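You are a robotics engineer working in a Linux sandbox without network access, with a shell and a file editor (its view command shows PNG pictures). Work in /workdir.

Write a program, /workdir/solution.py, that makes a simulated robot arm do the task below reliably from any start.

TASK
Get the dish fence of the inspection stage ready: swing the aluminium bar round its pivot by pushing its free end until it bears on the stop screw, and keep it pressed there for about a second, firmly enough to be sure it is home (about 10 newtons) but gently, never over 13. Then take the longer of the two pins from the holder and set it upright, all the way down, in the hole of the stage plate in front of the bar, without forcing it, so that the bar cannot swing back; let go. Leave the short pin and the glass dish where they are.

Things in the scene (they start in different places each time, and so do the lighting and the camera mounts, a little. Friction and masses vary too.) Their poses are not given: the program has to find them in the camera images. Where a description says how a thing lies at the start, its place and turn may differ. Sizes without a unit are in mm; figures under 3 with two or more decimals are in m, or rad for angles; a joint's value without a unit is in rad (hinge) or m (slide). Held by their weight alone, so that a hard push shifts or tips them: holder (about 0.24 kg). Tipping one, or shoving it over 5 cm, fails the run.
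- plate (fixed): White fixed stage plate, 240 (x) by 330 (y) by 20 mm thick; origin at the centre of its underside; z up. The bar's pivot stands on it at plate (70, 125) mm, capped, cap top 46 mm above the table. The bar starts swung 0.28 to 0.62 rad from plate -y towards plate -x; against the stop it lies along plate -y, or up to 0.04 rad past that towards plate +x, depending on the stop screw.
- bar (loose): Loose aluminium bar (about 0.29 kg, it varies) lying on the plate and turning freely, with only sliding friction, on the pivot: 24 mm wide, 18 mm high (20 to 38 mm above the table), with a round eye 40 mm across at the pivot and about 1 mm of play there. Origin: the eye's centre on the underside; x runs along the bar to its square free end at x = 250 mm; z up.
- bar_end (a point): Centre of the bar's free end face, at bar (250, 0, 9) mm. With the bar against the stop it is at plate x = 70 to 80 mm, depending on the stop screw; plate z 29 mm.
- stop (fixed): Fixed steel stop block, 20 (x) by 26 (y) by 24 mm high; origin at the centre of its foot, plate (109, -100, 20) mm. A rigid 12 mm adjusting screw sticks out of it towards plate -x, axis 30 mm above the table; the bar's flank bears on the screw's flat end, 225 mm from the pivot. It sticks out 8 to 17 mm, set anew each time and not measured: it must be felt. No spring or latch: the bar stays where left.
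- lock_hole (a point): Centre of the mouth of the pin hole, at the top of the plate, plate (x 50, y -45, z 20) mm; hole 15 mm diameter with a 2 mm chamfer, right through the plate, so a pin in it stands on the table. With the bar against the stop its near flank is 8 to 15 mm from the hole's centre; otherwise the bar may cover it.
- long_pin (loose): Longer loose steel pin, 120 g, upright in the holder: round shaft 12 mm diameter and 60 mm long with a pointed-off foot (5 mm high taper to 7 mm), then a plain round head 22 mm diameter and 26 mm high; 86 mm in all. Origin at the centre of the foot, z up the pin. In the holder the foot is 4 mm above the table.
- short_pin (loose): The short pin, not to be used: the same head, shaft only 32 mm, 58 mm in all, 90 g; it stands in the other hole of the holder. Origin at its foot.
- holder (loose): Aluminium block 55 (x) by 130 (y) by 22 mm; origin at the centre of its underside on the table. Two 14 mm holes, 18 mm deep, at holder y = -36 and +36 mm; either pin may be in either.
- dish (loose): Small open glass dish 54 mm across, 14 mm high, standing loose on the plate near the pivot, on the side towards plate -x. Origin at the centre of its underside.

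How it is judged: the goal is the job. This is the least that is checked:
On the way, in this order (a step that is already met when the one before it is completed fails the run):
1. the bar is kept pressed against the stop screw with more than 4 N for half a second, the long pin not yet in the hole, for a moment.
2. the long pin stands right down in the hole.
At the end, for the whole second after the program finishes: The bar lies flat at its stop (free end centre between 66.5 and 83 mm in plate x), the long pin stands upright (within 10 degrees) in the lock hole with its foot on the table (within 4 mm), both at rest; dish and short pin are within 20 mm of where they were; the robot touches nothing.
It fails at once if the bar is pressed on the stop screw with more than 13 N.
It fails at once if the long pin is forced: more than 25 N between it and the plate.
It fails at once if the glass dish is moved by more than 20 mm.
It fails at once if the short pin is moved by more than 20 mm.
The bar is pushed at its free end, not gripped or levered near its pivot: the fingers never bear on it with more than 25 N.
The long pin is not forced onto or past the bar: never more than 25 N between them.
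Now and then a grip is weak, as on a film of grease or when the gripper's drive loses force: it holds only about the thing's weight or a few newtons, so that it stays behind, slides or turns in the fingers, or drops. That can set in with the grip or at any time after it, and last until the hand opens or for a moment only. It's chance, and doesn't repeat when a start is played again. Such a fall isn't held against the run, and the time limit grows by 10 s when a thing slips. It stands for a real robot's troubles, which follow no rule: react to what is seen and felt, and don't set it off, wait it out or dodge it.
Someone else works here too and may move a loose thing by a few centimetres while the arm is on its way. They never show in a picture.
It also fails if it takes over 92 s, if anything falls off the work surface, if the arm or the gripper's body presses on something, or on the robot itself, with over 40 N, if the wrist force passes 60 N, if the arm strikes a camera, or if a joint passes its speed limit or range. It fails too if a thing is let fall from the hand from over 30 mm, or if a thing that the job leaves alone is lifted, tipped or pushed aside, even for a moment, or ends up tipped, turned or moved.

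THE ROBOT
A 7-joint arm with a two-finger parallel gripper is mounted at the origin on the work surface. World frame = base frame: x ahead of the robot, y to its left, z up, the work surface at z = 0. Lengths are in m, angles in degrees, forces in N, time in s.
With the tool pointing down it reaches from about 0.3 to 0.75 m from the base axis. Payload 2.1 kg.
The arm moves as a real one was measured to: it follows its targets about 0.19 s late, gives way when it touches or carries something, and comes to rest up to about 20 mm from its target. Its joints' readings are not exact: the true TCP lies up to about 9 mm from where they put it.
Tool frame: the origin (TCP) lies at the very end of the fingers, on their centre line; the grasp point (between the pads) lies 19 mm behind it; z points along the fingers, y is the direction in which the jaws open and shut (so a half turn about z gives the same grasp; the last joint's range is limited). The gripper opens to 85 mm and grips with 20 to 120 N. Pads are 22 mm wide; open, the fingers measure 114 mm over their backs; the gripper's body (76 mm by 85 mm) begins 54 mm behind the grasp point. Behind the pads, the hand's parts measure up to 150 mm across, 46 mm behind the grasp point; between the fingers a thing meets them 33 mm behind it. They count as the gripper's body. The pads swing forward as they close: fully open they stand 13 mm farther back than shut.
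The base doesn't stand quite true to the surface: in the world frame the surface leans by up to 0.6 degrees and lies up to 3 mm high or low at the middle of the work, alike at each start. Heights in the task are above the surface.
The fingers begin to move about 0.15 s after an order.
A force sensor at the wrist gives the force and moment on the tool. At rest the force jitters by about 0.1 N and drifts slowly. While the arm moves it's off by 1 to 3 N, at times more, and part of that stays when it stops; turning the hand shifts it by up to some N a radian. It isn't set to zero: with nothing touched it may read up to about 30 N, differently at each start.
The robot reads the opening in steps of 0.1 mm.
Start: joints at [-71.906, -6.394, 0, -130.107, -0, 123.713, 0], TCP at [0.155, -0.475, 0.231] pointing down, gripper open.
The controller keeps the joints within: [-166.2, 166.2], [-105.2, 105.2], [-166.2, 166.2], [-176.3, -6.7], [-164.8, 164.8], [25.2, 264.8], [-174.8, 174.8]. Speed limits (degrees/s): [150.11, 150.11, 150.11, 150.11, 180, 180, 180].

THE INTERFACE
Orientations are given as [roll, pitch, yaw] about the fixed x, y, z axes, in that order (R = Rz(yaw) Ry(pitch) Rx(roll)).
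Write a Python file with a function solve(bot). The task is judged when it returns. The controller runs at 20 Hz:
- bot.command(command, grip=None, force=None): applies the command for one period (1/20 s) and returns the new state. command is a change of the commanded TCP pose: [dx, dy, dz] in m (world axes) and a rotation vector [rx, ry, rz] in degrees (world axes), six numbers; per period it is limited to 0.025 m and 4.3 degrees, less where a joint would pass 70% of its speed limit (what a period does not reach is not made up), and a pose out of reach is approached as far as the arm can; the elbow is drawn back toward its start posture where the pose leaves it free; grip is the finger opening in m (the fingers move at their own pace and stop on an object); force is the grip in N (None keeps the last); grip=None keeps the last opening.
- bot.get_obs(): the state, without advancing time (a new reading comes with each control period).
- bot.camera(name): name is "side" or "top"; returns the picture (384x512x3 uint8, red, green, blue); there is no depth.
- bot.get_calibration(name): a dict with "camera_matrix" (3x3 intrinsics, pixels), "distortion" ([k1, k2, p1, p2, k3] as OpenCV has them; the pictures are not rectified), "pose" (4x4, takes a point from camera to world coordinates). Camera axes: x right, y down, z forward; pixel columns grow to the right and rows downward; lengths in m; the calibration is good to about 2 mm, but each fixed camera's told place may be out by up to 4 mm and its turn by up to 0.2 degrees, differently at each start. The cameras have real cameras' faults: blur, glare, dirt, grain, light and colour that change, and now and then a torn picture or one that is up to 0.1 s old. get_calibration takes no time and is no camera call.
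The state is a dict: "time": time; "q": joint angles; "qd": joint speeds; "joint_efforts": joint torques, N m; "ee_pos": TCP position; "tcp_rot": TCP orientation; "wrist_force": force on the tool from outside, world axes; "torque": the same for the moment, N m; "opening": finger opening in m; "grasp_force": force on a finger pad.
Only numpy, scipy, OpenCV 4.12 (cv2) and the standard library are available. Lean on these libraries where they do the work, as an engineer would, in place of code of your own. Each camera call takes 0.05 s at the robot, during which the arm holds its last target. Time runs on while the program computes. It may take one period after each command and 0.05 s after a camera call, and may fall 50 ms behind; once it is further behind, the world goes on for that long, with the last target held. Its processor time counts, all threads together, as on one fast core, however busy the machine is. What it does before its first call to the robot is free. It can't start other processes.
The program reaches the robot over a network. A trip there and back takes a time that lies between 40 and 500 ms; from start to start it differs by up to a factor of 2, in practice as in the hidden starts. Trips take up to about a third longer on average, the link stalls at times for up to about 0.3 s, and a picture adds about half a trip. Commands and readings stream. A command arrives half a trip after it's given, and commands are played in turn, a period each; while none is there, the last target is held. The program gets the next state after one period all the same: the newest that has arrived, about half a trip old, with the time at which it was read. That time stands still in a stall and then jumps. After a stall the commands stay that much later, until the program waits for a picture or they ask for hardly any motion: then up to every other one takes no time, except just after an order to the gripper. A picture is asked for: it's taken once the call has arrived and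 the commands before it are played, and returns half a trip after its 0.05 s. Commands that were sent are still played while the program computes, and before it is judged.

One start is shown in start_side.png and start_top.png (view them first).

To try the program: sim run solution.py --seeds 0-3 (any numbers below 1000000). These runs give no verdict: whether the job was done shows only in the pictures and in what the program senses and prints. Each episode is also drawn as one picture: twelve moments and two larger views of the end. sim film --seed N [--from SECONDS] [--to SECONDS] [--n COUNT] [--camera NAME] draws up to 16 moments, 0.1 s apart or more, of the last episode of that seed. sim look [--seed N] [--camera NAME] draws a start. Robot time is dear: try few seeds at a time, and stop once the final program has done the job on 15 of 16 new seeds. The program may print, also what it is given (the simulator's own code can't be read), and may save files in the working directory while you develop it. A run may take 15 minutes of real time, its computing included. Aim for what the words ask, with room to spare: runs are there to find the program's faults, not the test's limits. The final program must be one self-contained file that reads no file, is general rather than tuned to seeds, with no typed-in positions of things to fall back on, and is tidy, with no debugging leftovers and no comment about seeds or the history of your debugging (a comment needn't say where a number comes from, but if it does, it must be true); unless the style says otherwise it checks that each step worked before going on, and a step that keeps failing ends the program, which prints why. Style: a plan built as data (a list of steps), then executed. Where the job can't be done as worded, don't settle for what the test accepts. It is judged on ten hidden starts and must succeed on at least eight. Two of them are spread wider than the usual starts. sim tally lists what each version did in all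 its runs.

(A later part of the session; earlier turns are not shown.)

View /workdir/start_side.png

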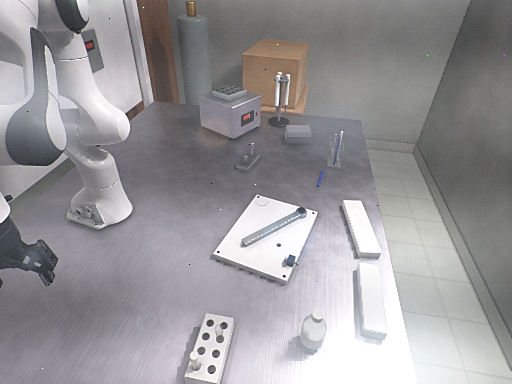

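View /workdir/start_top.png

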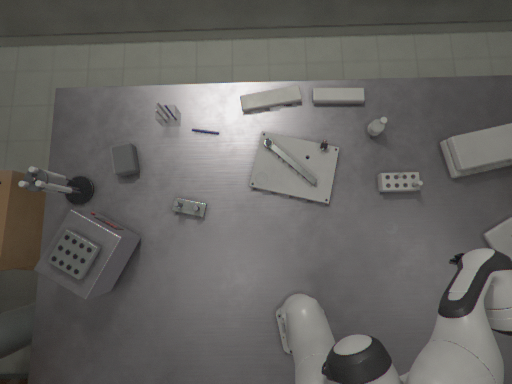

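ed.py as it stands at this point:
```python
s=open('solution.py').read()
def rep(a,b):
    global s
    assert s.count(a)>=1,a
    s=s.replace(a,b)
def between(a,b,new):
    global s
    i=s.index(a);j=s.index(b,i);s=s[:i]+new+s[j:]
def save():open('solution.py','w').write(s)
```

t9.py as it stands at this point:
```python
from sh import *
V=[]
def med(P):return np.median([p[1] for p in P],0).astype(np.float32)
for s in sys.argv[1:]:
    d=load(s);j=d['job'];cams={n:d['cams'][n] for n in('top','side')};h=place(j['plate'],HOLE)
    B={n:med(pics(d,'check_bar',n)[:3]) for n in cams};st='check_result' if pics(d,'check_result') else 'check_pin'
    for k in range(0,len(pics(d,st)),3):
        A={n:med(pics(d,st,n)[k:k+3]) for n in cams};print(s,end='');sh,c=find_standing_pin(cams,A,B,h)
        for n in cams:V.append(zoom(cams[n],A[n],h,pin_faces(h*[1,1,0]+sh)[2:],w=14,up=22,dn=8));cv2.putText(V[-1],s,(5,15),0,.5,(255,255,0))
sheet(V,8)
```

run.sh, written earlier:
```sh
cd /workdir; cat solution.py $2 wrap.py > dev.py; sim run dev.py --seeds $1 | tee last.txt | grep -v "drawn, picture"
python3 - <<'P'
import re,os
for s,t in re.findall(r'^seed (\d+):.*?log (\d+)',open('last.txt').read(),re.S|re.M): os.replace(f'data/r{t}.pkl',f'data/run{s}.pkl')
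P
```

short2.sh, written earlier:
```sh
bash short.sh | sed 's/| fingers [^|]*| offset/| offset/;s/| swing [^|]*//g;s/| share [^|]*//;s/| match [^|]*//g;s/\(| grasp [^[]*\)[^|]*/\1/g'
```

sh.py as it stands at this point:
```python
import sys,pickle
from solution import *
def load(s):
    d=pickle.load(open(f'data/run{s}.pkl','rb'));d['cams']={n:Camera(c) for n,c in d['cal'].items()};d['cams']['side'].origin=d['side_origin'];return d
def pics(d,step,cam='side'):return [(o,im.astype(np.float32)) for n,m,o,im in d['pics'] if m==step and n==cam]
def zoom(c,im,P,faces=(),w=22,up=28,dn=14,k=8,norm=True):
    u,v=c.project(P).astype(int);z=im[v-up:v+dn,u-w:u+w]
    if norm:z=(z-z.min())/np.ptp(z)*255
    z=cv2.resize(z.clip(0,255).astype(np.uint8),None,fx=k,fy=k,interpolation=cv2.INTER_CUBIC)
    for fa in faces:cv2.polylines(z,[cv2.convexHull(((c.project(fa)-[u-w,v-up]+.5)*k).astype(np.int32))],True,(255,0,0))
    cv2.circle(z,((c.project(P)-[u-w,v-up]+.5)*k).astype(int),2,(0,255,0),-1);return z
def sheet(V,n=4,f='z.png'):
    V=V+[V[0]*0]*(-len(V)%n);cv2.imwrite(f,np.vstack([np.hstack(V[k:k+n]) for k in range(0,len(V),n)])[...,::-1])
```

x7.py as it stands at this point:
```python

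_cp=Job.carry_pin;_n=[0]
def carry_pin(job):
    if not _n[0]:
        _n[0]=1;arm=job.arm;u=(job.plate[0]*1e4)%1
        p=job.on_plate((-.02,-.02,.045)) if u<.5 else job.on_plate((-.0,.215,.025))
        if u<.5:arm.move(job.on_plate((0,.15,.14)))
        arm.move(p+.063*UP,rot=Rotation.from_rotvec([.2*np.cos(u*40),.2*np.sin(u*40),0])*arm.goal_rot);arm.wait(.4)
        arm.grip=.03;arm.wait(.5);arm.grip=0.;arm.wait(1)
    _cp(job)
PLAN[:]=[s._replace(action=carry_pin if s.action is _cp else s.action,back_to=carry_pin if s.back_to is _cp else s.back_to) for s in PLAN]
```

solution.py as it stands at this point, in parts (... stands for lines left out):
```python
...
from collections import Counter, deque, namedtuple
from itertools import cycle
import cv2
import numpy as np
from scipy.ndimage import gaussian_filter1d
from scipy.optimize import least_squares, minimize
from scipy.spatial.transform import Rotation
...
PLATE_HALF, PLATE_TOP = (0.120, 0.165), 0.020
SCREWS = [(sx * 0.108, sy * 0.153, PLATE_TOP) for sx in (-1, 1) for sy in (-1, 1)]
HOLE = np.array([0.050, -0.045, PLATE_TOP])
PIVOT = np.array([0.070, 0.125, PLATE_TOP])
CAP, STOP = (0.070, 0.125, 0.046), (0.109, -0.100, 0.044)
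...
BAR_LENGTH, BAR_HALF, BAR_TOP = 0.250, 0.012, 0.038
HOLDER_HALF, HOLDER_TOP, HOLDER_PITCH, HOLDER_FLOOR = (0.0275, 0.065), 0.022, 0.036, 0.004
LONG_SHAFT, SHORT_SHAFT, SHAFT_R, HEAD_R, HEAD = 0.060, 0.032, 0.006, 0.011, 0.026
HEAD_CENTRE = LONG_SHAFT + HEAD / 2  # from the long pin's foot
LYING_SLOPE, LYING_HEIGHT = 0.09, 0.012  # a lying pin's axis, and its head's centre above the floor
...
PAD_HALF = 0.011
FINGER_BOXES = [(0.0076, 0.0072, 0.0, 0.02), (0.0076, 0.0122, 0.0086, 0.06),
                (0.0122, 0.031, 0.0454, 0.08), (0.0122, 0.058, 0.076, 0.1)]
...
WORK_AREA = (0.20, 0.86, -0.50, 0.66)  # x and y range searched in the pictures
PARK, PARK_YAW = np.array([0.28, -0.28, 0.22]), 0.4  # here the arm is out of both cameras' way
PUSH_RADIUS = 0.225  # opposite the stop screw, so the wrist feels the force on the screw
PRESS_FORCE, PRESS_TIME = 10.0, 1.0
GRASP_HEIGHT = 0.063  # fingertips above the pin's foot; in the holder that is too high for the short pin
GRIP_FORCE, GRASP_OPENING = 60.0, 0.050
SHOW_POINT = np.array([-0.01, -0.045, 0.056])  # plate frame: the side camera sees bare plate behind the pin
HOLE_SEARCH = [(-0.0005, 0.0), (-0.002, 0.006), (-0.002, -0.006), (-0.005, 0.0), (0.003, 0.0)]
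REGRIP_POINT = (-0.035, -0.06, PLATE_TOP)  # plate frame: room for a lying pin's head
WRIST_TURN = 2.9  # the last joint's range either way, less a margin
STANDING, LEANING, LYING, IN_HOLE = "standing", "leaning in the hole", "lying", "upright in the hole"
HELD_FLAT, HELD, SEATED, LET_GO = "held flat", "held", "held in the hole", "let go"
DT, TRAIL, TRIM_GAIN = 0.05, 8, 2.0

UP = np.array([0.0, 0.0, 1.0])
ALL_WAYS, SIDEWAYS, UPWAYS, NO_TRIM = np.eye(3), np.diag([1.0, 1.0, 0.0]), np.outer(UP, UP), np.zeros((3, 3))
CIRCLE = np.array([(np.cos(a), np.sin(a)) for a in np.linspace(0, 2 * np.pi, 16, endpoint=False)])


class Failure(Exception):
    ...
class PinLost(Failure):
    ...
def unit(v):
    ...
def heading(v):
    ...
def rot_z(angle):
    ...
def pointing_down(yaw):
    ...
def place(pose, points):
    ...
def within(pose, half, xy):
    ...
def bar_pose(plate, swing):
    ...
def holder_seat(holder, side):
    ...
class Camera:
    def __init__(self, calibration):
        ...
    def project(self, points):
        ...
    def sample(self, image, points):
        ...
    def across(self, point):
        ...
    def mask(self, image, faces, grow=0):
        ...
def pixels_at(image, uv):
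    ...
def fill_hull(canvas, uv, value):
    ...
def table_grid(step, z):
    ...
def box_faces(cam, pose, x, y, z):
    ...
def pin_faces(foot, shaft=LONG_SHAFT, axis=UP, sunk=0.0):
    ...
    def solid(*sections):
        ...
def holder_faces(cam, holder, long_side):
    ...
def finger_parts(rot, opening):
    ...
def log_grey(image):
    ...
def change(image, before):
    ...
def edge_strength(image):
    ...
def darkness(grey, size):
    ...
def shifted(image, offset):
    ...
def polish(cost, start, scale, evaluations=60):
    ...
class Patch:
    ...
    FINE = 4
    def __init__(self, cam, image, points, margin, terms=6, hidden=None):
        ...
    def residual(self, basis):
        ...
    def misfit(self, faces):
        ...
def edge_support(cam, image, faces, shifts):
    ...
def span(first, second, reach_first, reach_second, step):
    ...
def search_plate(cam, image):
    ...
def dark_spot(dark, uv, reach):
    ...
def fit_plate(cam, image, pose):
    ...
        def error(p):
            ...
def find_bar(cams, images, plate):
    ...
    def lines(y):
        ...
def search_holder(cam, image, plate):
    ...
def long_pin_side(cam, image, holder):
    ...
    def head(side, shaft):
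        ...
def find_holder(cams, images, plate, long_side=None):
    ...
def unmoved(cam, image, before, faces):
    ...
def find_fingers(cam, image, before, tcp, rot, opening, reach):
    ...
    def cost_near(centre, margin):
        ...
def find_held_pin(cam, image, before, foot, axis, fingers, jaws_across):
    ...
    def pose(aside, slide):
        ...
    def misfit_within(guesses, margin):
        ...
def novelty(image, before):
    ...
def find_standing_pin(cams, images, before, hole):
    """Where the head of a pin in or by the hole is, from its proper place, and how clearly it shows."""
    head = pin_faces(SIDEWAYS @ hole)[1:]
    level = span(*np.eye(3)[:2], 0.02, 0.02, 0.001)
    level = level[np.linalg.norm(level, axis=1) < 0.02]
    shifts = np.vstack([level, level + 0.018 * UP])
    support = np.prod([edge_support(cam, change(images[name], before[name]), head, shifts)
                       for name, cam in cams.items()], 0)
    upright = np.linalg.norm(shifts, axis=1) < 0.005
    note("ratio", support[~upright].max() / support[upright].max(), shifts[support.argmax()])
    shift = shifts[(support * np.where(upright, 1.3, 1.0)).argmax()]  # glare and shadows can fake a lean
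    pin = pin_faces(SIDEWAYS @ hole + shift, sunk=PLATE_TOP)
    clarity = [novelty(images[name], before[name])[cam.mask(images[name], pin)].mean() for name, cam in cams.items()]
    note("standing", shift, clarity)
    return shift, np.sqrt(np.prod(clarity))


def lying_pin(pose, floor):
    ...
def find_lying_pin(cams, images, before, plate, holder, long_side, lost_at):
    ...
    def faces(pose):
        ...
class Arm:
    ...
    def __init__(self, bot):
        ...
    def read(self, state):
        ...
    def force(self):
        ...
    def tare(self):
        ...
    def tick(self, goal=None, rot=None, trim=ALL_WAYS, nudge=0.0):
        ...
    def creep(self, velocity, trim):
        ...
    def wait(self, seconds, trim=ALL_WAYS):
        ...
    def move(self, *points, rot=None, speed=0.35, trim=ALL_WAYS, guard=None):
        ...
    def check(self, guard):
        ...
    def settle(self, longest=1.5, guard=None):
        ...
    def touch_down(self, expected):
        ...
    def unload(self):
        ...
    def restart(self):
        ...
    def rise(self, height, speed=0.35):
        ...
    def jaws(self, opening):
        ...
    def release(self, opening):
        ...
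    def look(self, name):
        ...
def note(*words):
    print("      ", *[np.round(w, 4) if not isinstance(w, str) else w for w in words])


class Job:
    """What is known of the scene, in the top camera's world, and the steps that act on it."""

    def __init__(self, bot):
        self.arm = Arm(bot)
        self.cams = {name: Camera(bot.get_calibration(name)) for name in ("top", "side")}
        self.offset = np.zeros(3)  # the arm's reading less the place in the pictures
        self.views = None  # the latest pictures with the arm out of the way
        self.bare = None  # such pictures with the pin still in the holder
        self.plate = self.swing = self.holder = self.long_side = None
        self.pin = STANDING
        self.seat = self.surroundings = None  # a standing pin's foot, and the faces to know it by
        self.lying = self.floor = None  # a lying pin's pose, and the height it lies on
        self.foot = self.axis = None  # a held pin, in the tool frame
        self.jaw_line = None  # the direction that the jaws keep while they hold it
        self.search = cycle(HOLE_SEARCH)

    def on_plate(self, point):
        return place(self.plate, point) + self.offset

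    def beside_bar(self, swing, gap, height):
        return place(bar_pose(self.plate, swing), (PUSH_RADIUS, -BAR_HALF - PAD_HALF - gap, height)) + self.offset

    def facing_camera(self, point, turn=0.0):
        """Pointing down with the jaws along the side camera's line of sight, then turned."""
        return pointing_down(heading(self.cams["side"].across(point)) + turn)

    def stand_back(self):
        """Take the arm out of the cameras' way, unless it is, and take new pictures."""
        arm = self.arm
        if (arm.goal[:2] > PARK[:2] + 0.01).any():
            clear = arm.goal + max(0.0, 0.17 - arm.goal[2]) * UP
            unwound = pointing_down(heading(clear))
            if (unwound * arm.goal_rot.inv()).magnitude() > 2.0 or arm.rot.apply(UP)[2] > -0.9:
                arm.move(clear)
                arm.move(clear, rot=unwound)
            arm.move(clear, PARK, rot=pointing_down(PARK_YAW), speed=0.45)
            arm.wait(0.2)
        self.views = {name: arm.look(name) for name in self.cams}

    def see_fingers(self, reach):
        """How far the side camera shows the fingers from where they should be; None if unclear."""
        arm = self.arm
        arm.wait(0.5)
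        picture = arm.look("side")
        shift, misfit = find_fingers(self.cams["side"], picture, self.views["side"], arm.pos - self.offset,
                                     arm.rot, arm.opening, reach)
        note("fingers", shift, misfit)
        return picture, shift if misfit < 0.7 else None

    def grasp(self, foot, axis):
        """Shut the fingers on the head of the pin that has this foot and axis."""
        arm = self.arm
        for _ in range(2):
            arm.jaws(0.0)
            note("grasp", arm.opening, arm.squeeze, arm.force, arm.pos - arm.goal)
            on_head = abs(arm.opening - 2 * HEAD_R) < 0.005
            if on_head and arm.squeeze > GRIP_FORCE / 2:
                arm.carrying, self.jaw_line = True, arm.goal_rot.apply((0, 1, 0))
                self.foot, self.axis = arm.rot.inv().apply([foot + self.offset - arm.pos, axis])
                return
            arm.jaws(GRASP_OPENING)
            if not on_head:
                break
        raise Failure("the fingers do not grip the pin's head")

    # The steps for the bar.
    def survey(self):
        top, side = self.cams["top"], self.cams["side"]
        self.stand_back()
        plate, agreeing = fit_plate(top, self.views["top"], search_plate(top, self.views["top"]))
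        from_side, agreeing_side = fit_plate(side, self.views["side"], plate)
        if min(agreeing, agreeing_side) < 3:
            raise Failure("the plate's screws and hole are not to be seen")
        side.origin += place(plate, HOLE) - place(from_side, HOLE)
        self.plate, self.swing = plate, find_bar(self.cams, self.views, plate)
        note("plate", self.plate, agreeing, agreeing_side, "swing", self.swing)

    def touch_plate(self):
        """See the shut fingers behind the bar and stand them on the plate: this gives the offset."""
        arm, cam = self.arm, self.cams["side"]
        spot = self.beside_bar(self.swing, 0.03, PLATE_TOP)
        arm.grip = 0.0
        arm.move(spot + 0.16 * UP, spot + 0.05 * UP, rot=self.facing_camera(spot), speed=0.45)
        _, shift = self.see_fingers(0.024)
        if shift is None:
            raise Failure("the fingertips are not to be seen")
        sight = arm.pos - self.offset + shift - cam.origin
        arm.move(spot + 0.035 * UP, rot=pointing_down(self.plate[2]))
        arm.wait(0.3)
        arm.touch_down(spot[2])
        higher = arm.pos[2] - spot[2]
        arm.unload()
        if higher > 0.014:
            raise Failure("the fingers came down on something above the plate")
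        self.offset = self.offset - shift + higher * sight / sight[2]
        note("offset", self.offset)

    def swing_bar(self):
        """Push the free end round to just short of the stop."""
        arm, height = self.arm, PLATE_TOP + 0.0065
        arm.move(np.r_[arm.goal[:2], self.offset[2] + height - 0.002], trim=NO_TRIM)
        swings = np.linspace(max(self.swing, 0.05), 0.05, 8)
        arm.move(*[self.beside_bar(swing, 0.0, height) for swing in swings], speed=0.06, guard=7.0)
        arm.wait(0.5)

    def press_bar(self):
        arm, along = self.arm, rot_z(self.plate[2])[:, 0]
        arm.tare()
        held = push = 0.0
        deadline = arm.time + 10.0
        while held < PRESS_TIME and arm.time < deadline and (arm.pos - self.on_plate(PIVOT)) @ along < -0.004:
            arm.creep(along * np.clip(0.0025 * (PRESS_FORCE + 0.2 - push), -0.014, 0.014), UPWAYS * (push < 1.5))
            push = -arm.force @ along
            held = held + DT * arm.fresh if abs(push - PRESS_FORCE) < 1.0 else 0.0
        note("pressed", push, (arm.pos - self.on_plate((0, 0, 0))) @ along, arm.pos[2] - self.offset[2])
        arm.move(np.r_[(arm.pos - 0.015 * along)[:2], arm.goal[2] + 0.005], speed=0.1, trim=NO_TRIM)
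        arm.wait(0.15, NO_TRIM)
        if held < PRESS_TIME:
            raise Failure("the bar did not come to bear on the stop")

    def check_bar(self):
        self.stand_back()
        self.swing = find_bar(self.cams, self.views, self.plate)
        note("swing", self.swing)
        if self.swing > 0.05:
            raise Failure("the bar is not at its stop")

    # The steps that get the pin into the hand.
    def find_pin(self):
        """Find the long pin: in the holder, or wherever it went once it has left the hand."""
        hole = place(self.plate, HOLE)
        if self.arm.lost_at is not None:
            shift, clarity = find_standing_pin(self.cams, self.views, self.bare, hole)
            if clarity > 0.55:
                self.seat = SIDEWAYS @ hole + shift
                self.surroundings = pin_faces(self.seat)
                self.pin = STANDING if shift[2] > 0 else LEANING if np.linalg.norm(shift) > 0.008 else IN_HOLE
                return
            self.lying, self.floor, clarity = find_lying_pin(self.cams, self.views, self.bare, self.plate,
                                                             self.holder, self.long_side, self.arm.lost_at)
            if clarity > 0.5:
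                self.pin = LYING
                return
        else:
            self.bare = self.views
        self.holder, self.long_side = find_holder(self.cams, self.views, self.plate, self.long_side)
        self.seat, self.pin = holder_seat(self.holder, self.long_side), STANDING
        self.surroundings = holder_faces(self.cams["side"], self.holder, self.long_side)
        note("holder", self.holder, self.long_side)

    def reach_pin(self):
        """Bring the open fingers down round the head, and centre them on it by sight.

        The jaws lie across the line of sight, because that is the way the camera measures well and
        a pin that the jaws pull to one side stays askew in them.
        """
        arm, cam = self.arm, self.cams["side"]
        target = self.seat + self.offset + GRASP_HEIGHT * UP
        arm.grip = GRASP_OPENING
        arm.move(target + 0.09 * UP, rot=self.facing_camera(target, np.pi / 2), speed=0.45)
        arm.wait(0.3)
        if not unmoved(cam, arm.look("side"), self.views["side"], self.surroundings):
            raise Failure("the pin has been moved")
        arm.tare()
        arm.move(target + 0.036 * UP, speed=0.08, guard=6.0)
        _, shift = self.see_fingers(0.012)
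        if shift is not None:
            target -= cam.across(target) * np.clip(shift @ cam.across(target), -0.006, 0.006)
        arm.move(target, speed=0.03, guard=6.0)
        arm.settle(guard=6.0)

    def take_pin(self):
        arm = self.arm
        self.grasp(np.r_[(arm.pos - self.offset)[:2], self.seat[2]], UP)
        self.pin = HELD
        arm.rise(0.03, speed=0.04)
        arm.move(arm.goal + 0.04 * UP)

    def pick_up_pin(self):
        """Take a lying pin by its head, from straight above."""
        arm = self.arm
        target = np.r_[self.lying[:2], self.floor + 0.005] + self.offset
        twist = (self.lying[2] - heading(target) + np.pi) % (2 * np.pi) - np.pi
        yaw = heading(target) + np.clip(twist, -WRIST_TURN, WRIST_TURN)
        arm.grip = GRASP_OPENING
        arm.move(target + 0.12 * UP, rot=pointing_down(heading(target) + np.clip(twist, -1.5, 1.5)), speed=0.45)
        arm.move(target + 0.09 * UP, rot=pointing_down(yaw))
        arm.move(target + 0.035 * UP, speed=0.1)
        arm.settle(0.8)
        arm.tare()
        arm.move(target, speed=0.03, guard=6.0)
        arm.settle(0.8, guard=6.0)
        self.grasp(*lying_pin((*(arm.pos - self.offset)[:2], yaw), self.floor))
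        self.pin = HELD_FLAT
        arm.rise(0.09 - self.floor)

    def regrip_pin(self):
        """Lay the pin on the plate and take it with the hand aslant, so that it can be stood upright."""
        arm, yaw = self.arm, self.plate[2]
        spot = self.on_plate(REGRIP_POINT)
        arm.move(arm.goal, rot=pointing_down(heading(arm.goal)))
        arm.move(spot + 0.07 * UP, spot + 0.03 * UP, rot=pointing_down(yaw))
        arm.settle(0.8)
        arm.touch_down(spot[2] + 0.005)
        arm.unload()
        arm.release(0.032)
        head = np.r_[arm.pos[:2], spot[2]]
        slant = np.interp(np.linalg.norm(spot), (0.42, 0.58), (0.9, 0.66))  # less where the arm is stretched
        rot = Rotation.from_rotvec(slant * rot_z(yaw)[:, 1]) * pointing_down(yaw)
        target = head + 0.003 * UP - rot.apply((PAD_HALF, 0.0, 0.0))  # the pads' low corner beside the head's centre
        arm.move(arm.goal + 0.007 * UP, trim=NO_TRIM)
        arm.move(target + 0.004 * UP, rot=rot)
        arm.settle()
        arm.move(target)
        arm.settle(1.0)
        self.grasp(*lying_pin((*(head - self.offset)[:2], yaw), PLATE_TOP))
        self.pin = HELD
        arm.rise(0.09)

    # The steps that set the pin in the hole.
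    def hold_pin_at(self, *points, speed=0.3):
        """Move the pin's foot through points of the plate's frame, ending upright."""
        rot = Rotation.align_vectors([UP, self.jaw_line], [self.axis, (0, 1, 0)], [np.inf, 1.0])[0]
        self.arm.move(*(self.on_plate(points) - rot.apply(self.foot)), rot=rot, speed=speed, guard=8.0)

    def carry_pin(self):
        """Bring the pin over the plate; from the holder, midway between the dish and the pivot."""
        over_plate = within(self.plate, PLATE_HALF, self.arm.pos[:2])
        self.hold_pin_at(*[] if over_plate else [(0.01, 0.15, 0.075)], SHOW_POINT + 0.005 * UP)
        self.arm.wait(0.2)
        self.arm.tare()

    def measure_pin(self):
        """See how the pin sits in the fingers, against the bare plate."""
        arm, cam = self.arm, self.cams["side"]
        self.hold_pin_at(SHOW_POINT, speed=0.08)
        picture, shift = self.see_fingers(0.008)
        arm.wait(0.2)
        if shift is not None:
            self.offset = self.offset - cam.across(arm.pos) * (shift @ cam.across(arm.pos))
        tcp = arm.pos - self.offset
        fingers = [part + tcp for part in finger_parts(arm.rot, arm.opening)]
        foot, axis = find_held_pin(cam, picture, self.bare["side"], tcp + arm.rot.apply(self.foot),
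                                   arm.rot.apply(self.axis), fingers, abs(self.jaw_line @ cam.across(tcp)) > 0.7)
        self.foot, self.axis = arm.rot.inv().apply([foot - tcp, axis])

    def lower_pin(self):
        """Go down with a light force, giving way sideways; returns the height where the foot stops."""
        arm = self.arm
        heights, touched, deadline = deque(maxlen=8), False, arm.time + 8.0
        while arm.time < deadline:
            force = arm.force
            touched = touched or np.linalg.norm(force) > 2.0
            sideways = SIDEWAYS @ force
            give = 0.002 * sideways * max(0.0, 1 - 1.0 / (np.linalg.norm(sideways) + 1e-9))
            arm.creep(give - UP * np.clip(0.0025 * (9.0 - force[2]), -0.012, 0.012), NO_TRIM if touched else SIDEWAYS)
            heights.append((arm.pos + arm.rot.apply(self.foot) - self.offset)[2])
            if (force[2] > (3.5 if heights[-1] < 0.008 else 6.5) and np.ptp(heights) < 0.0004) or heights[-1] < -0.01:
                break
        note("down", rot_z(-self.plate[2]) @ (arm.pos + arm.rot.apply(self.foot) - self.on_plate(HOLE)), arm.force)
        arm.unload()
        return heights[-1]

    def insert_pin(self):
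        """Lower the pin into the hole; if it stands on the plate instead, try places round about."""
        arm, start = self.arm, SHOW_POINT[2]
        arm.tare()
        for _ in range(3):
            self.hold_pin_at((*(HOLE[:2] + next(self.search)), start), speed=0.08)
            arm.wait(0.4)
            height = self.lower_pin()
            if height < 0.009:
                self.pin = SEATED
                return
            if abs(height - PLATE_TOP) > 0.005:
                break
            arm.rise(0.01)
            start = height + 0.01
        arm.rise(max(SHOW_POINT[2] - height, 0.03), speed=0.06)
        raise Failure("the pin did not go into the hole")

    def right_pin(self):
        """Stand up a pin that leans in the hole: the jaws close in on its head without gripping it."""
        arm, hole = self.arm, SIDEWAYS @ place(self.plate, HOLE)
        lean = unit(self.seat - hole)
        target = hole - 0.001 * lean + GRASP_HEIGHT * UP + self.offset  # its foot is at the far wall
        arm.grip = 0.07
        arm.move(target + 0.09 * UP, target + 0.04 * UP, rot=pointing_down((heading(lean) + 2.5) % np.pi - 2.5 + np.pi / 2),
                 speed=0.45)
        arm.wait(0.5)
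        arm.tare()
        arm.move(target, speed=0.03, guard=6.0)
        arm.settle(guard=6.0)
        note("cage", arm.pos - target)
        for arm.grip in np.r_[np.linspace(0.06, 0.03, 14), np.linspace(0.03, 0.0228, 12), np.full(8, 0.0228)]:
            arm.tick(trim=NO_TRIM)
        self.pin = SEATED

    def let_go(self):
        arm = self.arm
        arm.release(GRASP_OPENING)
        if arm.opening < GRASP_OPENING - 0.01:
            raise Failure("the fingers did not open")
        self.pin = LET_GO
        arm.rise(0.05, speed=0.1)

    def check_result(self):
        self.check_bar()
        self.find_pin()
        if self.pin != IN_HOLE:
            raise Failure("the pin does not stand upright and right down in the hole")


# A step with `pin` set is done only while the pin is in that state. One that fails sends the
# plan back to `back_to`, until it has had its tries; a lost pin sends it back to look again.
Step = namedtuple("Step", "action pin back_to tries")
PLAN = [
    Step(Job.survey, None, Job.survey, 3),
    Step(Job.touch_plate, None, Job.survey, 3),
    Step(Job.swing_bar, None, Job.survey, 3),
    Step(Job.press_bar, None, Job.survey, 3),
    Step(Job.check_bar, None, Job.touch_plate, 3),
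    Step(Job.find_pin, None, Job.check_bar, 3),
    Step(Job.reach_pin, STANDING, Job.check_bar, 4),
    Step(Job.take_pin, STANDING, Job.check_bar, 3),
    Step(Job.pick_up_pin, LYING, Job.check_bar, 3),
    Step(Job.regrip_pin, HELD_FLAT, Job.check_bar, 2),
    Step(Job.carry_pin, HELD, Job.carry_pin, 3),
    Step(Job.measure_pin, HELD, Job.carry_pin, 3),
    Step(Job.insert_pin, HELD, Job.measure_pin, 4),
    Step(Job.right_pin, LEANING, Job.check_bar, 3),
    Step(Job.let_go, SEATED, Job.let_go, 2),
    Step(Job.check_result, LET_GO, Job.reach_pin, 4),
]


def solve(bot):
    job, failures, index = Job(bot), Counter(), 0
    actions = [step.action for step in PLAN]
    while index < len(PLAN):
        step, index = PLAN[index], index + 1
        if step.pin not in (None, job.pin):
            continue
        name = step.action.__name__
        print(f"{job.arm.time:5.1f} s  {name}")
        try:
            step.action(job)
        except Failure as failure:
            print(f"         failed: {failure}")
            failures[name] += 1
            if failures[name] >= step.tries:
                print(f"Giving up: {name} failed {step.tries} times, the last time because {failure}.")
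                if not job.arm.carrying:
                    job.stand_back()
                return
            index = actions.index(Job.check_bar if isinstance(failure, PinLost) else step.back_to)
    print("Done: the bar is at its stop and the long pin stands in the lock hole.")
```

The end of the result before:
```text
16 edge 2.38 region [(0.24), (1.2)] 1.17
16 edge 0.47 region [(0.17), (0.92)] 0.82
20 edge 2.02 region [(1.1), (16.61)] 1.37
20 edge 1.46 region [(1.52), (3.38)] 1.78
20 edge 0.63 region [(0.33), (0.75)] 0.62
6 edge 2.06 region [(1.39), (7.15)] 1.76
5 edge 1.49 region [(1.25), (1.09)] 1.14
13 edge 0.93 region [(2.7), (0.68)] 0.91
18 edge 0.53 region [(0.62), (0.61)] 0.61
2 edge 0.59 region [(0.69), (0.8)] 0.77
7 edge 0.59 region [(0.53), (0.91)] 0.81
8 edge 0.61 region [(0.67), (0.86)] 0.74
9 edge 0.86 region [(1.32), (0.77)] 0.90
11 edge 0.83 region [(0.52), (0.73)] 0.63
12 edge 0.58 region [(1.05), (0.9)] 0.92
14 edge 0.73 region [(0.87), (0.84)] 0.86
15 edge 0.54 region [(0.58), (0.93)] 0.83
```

```bash
cd /workdir; cat > t11.py <<'E'
from sh import *
import solution as S,os
S.note=lambda *a:None
def med(P):return np.median([p[1] for p in P],0).astype(np.float32)
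V=[]
for s in sys.argv[1:]:
    if not os.path.exists(f'data/run{s}.pkl'):continue
    d=load(s);c=d['cams']['top']
    if not pics(d,'check_bar'):continue
    A=med(pics(d,'survey','top')[:3]);B=med((pics(d,'check_result','top') or pics(d,'check_pin','top') or pics(d,'check_bar','top'))[-3:])
    z=(255*novelty(B,A)).astype(np.uint8)[110:250,140:370];cv2.putText(z,s,(5,15),0,.5,255);V.append(cv2.cvtColor(cv2.resize(z,None,fx=1.5,fy=1.5),8))
sheet(V,5)
E
python3 t11.py $(seq 2 20)
```

View /workdir/z.png

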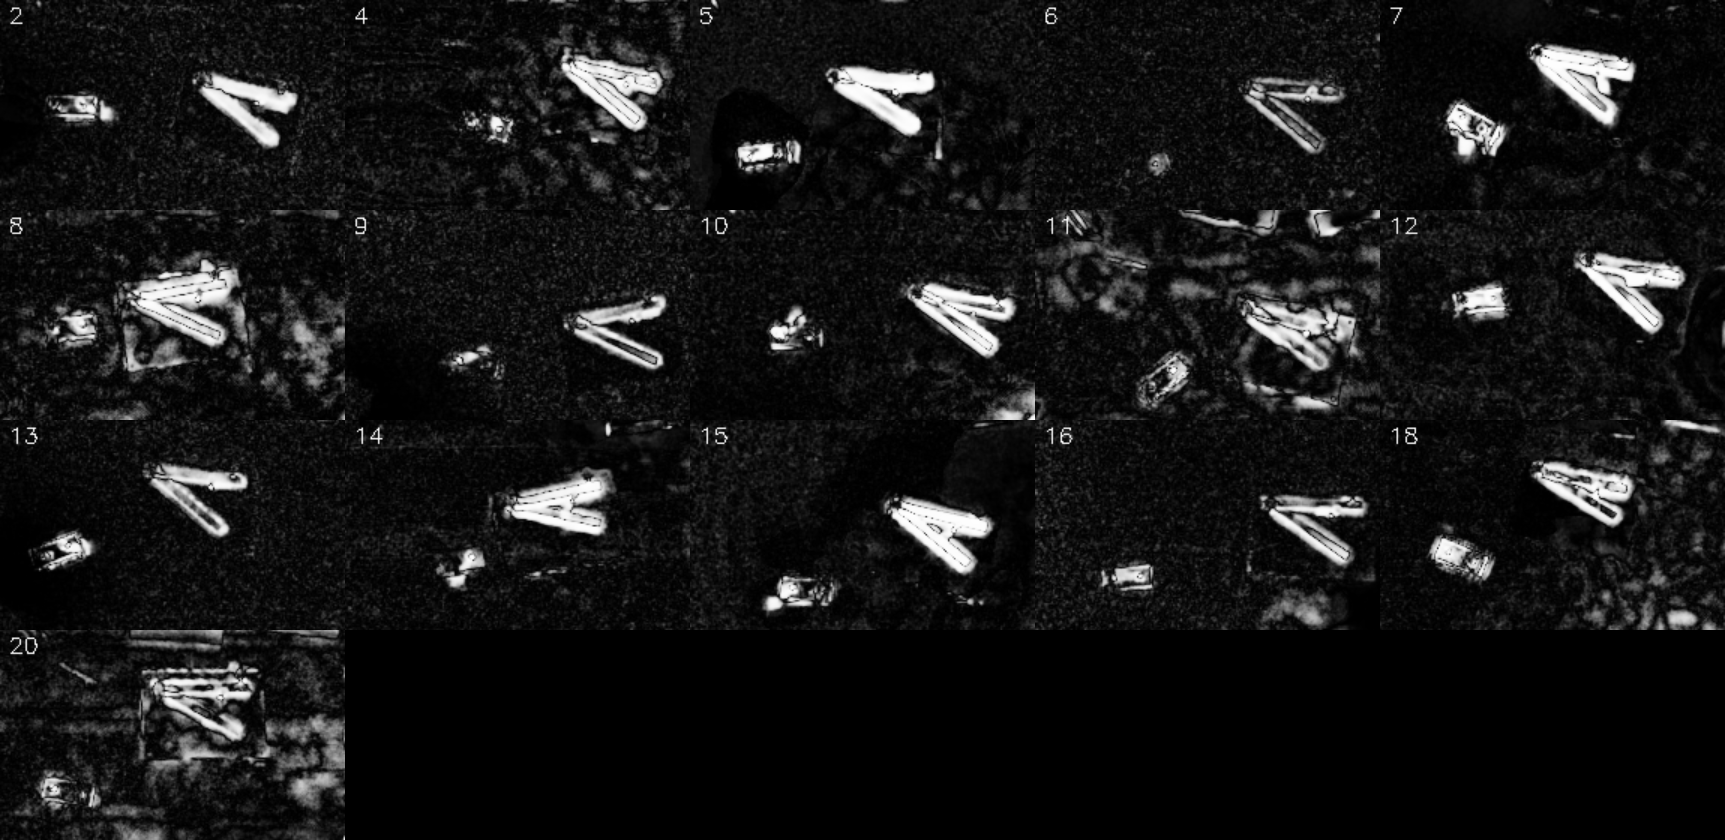

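```bash
cd /workdir; python3 - <<'E'
from ed import *
rep("np.where(upright, 1.3, 1.0)","np.select([upright, shifts[:, 2] == 0], [1.5, 1.0], 0.8)")
rep("    shift = shifts[(support * np.select([upright, shifts[:, 2] == 0], [1.5, 1.0], 0.8)).argmax()]  # glare and shadows can fake a lean","    odds = np.select([upright, shifts[:, 2] == 0], [1.5, 1.0], 0.8)  # glare and shadows can fake a lean or a lift\n    shift = shifts[(support * odds).argmax()]")
rep("clarity > 0.55","clarity > 0.45");rep("clarity > 0.5:","clarity > 0.7:")
between("        else:\n            self.bare","        self.seat, self.pin = holder_seat",'''        holder, self.long_side = find_holder(self.cams, self.views, self.plate, self.long_side)
        if self.grasped_air and np.linalg.norm(holder[:2] - self.holder[:2]) < 0.006:
            self.long_side = -self.long_side  # the fingers shut above the short pin
        self.holder, self.bare, self.grasped_air, self.arm.lost_at = holder, self.views, False, None
''')
rep("        self.search = cycle","        self.grasped_air = False\n        self.search = cycle")
rep('''            on_head = abs(arm.opening - 2 * HEAD_R) < 0.005
''','''            on_head, self.grasped_air = abs(arm.opening - 2 * HEAD_R) < 0.005, arm.opening < 0.004
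''')
rep('''            target -= cam.across(target) * np.clip(shift @ cam.across(target), -0.006, 0.006)
''','''            sideways = cam.across(target) * (shift @ cam.across(target))
            target -= np.clip(sideways + (shift - sideways) / 2, -0.007, 0.007)  # depth is seen less well
''')
between("def solve(bot)","    print(\"Done",'''def solve(bot):
    job, failures, index, limit = Job(bot), Counter(), 0, TIME_LIMIT
    actions = [step.action for step in PLAN]
    while index < len(PLAN):
        step, index = PLAN[index], index + 1
        if step.pin not in (None, job.pin):
            continue
        name = step.action.__name__
        print(f"{job.arm.time:5.1f} s  {name}")
        try:
            step.action(job)
        except Failure as failure:
            print(f"         failed: {failure}")
            lost = isinstance(failure, PinLost)
            failures[name] += 1
            limit += SLIP_ALLOWANCE * lost
            if failures[name] >= step.tries or job.arm.time > limit - SHORTEST_RETRY:
                print(f"Giving up at {name}, try {failures[name]}, after {job.arm.time:.0f} s: {failure}.")
                return
            index = actions.index(Job.check_bar if lost else step.back_to)
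''')
rep("DT, TRAIL,","TIME_LIMIT, SLIP_ALLOWANCE, SHORTEST_RETRY = 92.0, 10.0, 14.0\nDT, TRAIL,")
save()
E
bash run.sh 21-28 | bash short2.sh; python3 t9.py $(seq 21 28) >/dev/null
```

View /workdir/z.png

```text


seed 21: ran (51.51 s) |  {'wrist_N': 11.29, 'joint_speed': 0.41} | offset [-0.0021 -0.011 0.0049] | pressed 9.9417 0.0455 0.0274 | 16.1 s check_bar | holder [ 0.4071 0.426 -0.3434] -1 | 18.9 s reach_pin | fingers [-0.0031 -0.0018 0. ] 0.5435 | grasp 0.0198 58.5815 | fingers [0.001 0.0003 0. ] 0.605 | held 0.0009 0.0092 0.3084 | 35.7 s insert_pin | down [ 0.0004 -0.0001 -0.022 ] [-0.6259 0.2532 4.062 ] | 47.0 s check_result | ratio 0.873 [ 0.001 -0.003 0. ] | standing [ 0.001 -0.003 0. ] [0.7832 0.8091] | Done

seed 22: ran (53.89 s) |  {'wrist_N': 11.07, 'joint_speed': 0.41} | offset [ 0.0025 -0.0045 0.0053] | pressed 10.3439 0.0533 0.0256 | 17.4 s check_bar | holder [ 0.4618 0.3884 -0.3679] -1 | 20.0 s reach_pin | fingers [-0.0041 0.0004 0. ] 0.4622 | grasp 0.0198 58.6084 | fingers [0.0008 0.0008 0. ] 0.493 | held 0.0004 -0.0017 0.2928 | 35.8 s insert_pin | down [-0.0002 -0.0013 -0.0173] [-0.5461 -1.1773 3.8243] | 46.8 s check_result | ratio 0.8964 [-0.001 0.003 0. ] | standing [-0.001 0.003 0. ] [0.7789 0.932 ] | Done

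seed 23: ran (52.91 s) |  {'wrist_N': 11.92, 'joint_speed': 0.41} | offset [ 0.0033 -0.003 0.0045] | pressed 10.3316 0.047 0.027 | 18.6 s check_bar | holder [ 0.4087 0.4763 -0.0266] 1 | 21.1 s reach_pin | fingers [-0.0068 -0.001 0. ] 0.4487 | grasp 0.02 58.6661 | fingers [0.0017 0.0016 0. ] 0.5852 | held 0.0014 -0.0015 0.3119 | 37.9 s insert_pin | down [ 0.0003 -0.0006 -0.0176] [-0.6619 -0.9543 4.0173] | 48.7 s check_result | ratio 0.882 [0. 0.001 0. ] | standing [0. 0.001 0. ] [0.8059 0.9601] | Done

seed 24: ran (49.33 s) |  {'wrist_N': 11.72, 'joint_speed': 0.38} | offset [ 0.0066 -0.0118 0.0042] | pressed 9.8137 0.0476 0.0272 | 16.4 s check_bar | holder [0.3807 0.4139 0.2813] -1 | 19.0 s reach_pin | fingers [-0.0026 -0.0031 0. ] 0.3252 | grasp 0.02 58.7293 | fingers [0.0012 0.0001 0. ] 0.507 | held 0.0007 0.0002 0.339 | 34.1 s insert_pin | down [ 0.001 0.0003 -0.0185] [-0.8509 -0.0634 3.9051] | 45.0 s check_result | ratio 0.9087 [0.002 0.002 0. ] | standing [0.002 0.002 0. ] [0.8602 0.9306] | Done

seed 25: ran (52.01 s) |  {'wrist_N': 11.26, 'joint_speed': 0.36} | offset [ 0.0066 -0.0065 0.0046] | pressed 9.9426 0.0511 0.0269 | 18.1 s check_bar | holder [0.4882 0.3062 0.2334] 1 | 20.9 s reach_pin | fingers [-0.0011 0.0034 0. ] 0.4203 | grasp 0.02 58.666 | fingers [0.0017 0.0019 0. ] 0.5883 | held 0.0017 -0.0036 0.2978 | 36.1 s insert_pin | down [ 0.0003 -0.0015 -0.0181] [-0.9737 -0.7516 4.5915] | 47.5 s check_result | ratio 0.7964 [0. 0.001 0. ] | standing [0. 0.001 0. ] [0.7309 0.9573] | Done

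seed 26: ran (50.9 s) |  {'wrist_N': 11.05, 'joint_speed': 0.41} | offset [ 0.0069 -0.0101 0.0051] | pressed 10.0896 0.0501 0.0274 | 16.5 s check_bar | holder [ 0.5597 0.2878 -0.0759] 1 | 19.6 s reach_pin | fingers [-0.0039 -0.0002 0. ] 0.5248 | grasp 0.02 58.6423 | fingers [ 0.0008 -0.0011 0. ] 0.4451 | held -0.0001 0.0004 0.7373 | 35.2 s insert_pin | down [ 0.0001 -0.0004 -0.0181] [-0.8656 -0.1725 4.0224] | 46.4 s check_result | ratio 0.875 [0.001 0.001 0. ] | standing [0.001 0.001 0. ] [0.8739 0.8922] | Done

seed 27: ran (54.34 s) |  {'wrist_N': 11.32, 'joint_speed': 0.4} | offset [-0.0032 -0.0032 0.0053] | pressed 10.0227 0.0512 0.0274 | 16.6 s check_bar | holder [ 0.421 0.3901 -0.2263] -1 | 19.5 s reach_pin | fingers [-0.0032 -0.0024 0. ] 0.3744 | grasp 0.0198 58.5519 | fingers [0.0014 0.0002 0. ] 0.6152 | held 0.0006 0.0009 0.3625 | 35.9 s insert_pin | down [ 0.0006 -0.0004 -0.0174] [-0.6611 0.1539 4.0544] | 47.0 s check_result | ratio 0.81 [-0.002 0.001 0. ] | standing [-0.002 0.001 0. ] [0.8415 0.8609] | Done

seed 28: ran (51.78 s) |  {'wrist_N': 11.01, 'joint_speed': 0.4} | offset [ 0.0025 -0.011 0.005 ] | pressed 9.9809 0.049 0.0271 | 16.5 s check_bar | holder [ 0.5257 0.3836 -0.4277] 1 | 19.5 s reach_pin | fingers [-0.0038 -0.0037 0. ] 0.468 | grasp 0.02 58.6751 | fingers [0.0013 0.0002 0. ] 0.5244 | held -0.0003 0.0001 0.3496 | 36.5 s insert_pin | down [ 0.0002 -0.001 -0.0178] [-0.2871 -1.0458 3.6976] | 47.5 s check_result | ratio 0.9601 [-0.002 -0.001 -0. ] | standing [-0.002 -0.001 -0. ] [0.7908 0.9474] | Done | 8 run
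```

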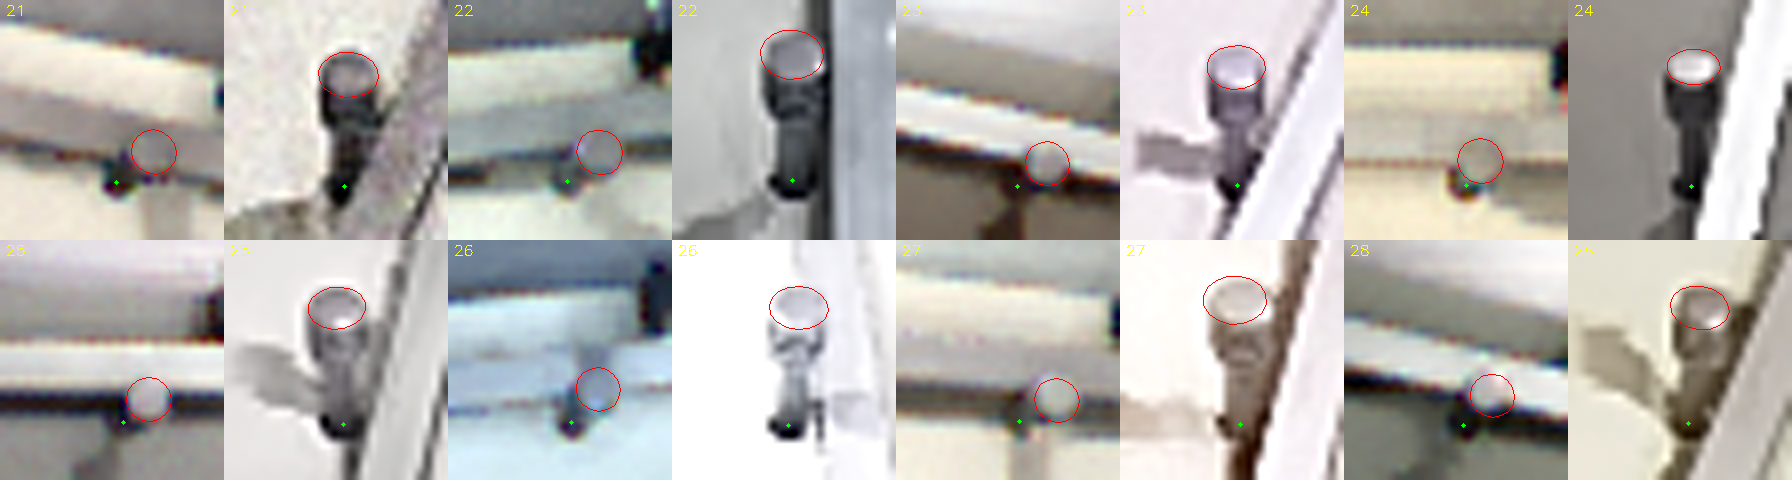

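```bash
cd /workdir; cat > t12.py <<'E'
from sh import *
def med(P):return np.median([p[1] for p in P],0).astype(np.float32)
V=[]
for s in sys.argv[1:]:
    d=load(s);j=d['job'];c=d['cams']['top'];h=j['holder'];r=[]
    for st,k in(('check_bar',slice(0,3)),('check_result',slice(-3,None))):
        im=med(pics(d,st,'top')[k]);F=box_faces(c,h,(-.0275,.0275),(-.065,.065),(0,.022))[-1:];S=span(*np.eye(3)[:2],.012,.012,.0005);r.append(S[edge_support(c,im,F,S).argmax()])
        V.append(zoom(d['cams']['side'],med(pics(d,st)[k]),[*h[:2],.03],pin_faces(holder_seat(h,-j['long_side']),SHORT_SHAFT)[2:],w=16,up=20,dn=14,k=7))
    print(s,((r[1]-r[0])*1e3).round(1))
sheet(V,8)
E
python3 t12.py $(seq 21 28)
cat > x8.py <<'E'

_r=Arm.rise;_n=[0]
def rise(self,h,speed=.35):
    if self.carrying and not _n[0]:
        _n[0]=1;self.grip=.0225;self.wait(.4,NO_TRIM);_r(self,.03,speed);self.wait(.3);self.grip=0.;self.wait(1)
    _r(self,h,speed)
Arm.rise=rise
E
sed 's/u=(job.plate\[0\]\*1e4)%1/u=.5+(job.plate[0]*1e4)%.5/' x7.py > x9.py
cp z.png z2.png; bash run.sh 20 x8.py | bash short2.sh; bash run.sh 25,26 x9.py | bash short2.sh
```

View /workdir/z2.png

```text
21 [3.5 2.  0. ]
22 [3. 3. 0.]
23 [2.5 3.5 0. ]
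24 [2. 2. 0.]
25 [2. 2. 0.]
26 [2.5 2.  0. ]
27 [2.5 3.  0. ]
28 [3.5 3.5 0. ]


seed 20: stopped at 92.01 s: out of time (92.01 s) |  {'wrist_N': 11.13, 'joint_speed': 0.37} | offset [ 0.0029 -0.0045 0.0044] | pressed 9.8945 0.0479 0.0272 | 17.3 s check_bar | holder [ 0.3735 0.4224 -0.15 ] 1 | 20.4 s reach_pin | fingers [-0.0029 -0.0068 0. ] 0.451 | grasp 0.0218 2.7451 | grasp 0.02 58.6872 | failed: the pin slipped out of the fingers | 35.0 s check_bar | ratio 1.1584 [-0.002 0.012 0. ] | standing [ 0. -0.003 0. ] [0.263 0.6392] | lying 0.5306 [0.569 0.178 5.9341] [0.5608 0.163 5.2893 1.8617] [0.5186 0.2157 8.6295 1.8639] | holder [ 0.3737 0.4225 -0.1495] 1 | 39.0 s reach_pin | fingers [-0.0024 -0.0066 0. ] 0.482 | grasp 0.0168 57.4332 | failed: the fingers do not grip the pin's head | 50.0 s check_bar | holder [ 0.3734 0.4227 -0.1481] 1 | 54.1 s reach_pin | fingers [-0.0025 -0.008 0. ] 0.4526 | grasp 0.0186 58.4698 | fingers [ 0.0023 -0.0011 0. ] 0.5438 | held 0.0008 0.0044 0.2733 | 70.1 s insert_pin | down [ 0. 0.0001 -0.0177] [-0.8776 0.4244 4.1293] | 81.3 s check_result | ratio 1.6353 [-0.004 0.012 0. ] | standing [-0.004 0.012 0. ] [0.569 0.9675] | failed: the pin does not stand upright and right down in the hole | 84.2 s right_pin | cage [0.0013 0.0001 0.0001] | 1 run

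seed 25: stopped at 92.01 s: out of time (92.01 s) |  {'wrist_N': 11.26, 'joint_speed': 0.71} | offset [ 0.0066 -0.0065 0.0046] | pressed 9.9426 0.0511 0.0269 | 18.1 s check_bar | holder [0.4882 0.3062 0.2334] 1 | 20.9 s reach_pin | fingers [-0.0012 0.0037 0. ] 0.4474 | grasp 0.02 58.6751 | failed: the pin slipped out of the fingers | 34.4 s check_bar | ratio 1.4684 [0.01 0.017 0. ] | standing [0.003 0.003 0. ] [0.0686 0.1257] | lying 0.7983 [0.479 0.199 1.3963] [0.4783 0.2062 1.3426 1.5157] [0.4644 0.1501 4.4534 1.5703] | 37.7 s pick_up_pin | grasp 0.0198 58.0524 | 47.1 s regrip_pin | grasp 0.0217 54.1497 | fingers [ 0.002 -0.0073 0. ] 0.339 | held -0.0028 0.0213 0.296 | 64.2 s insert_pin | down [ 0.0041 -0.0008 -0.0212] [-0.5423 0.5258 4.1335] | 75.1 s check_result | ratio 1.3748 [0.014 0. 0.018] | standing [0.002 0.004 0. ] [0.073 0.1965] | lying 0.9369 [ 0.443 -0.095 2.0944] [ 0.4465 -0.104 2.1487 1.1683] [ 0.4744 -0.1473 5.3172 1.1647] | failed: the pin does not stand upright and right down in the hole | 78.9 s pick_up_pin | grasp 0.009 59.3091 | failed: the fingers do not grip the pin's head | 87.2 s check_bar | ratio 1.6826 [0.019 0.005 0.018] | standing [0.001 0. 0. ] [0.0787 0.1887] | lying 0.9414 [ 0.443 -0.095 2.0944] [ 0.4473 -0.104 2.1404 1.1394] [ 0.4753 -0.1479 5.342 1.1624] | 90.2 s pick_up_pin

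seed 26: ran (64.11 s) |  {'wrist_N': 11.06, 'joint_speed': 0.53} | offset [ 0.007 -0.0095 0.0051] | pressed 10.091 0.0499 0.0274 | 16.5 s check_bar | holder [ 0.5599 0.2878 -0.0785] 1 | 19.7 s reach_pin | fingers [-0.0041 -0. 0. ] 0.5634 | grasp 0.02 58.6119 | failed: the pin slipped out of the fingers | 33.6 s check_bar | ratio 2.9621 [ 0.017 -0.005 0. ] | standing [ 0.017 -0.005 0. ] [0.012 0.0898] | lying 0.8866 [0.476 0.157 2.7925] [0.4846 0.143 2.8787 1.6957] [0.531 0.129 5.9117 1.6408] | 37.1 s pick_up_pin | failed: the hand met something on its way | 43.4 s check_bar | ratio 2.5732 [0.008 0.005 0.018] | standing [0.01 0.005 0. ] [0.0315 0.0185] | lying 0.8879 [0.476 0.157 2.7925] [0.4846 0.1431 2.8817 1.6957] [0.531 0.129 5.9117 1.6376] | 46.9 s pick_up_pin | failed: the hand met something on its way | 52.8 s check_bar | ratio 2.0822 [0.012 0.01 0. ] | standing [0.012 0.01 0. ] [0.0207 0.0156] | lying 0.8938 [0.476 0.151 2.9671] [0.4848 0.1421 2.8834 1.6676] [0.531 0.1229 5.7962 1.5852] | 56.3 s pick_up_pin | failed: the hand met something on its way | Giving up at pick_up_pin, try 3, after 63 s: the hand met something on its way. | log 33961747 | 2 run
```

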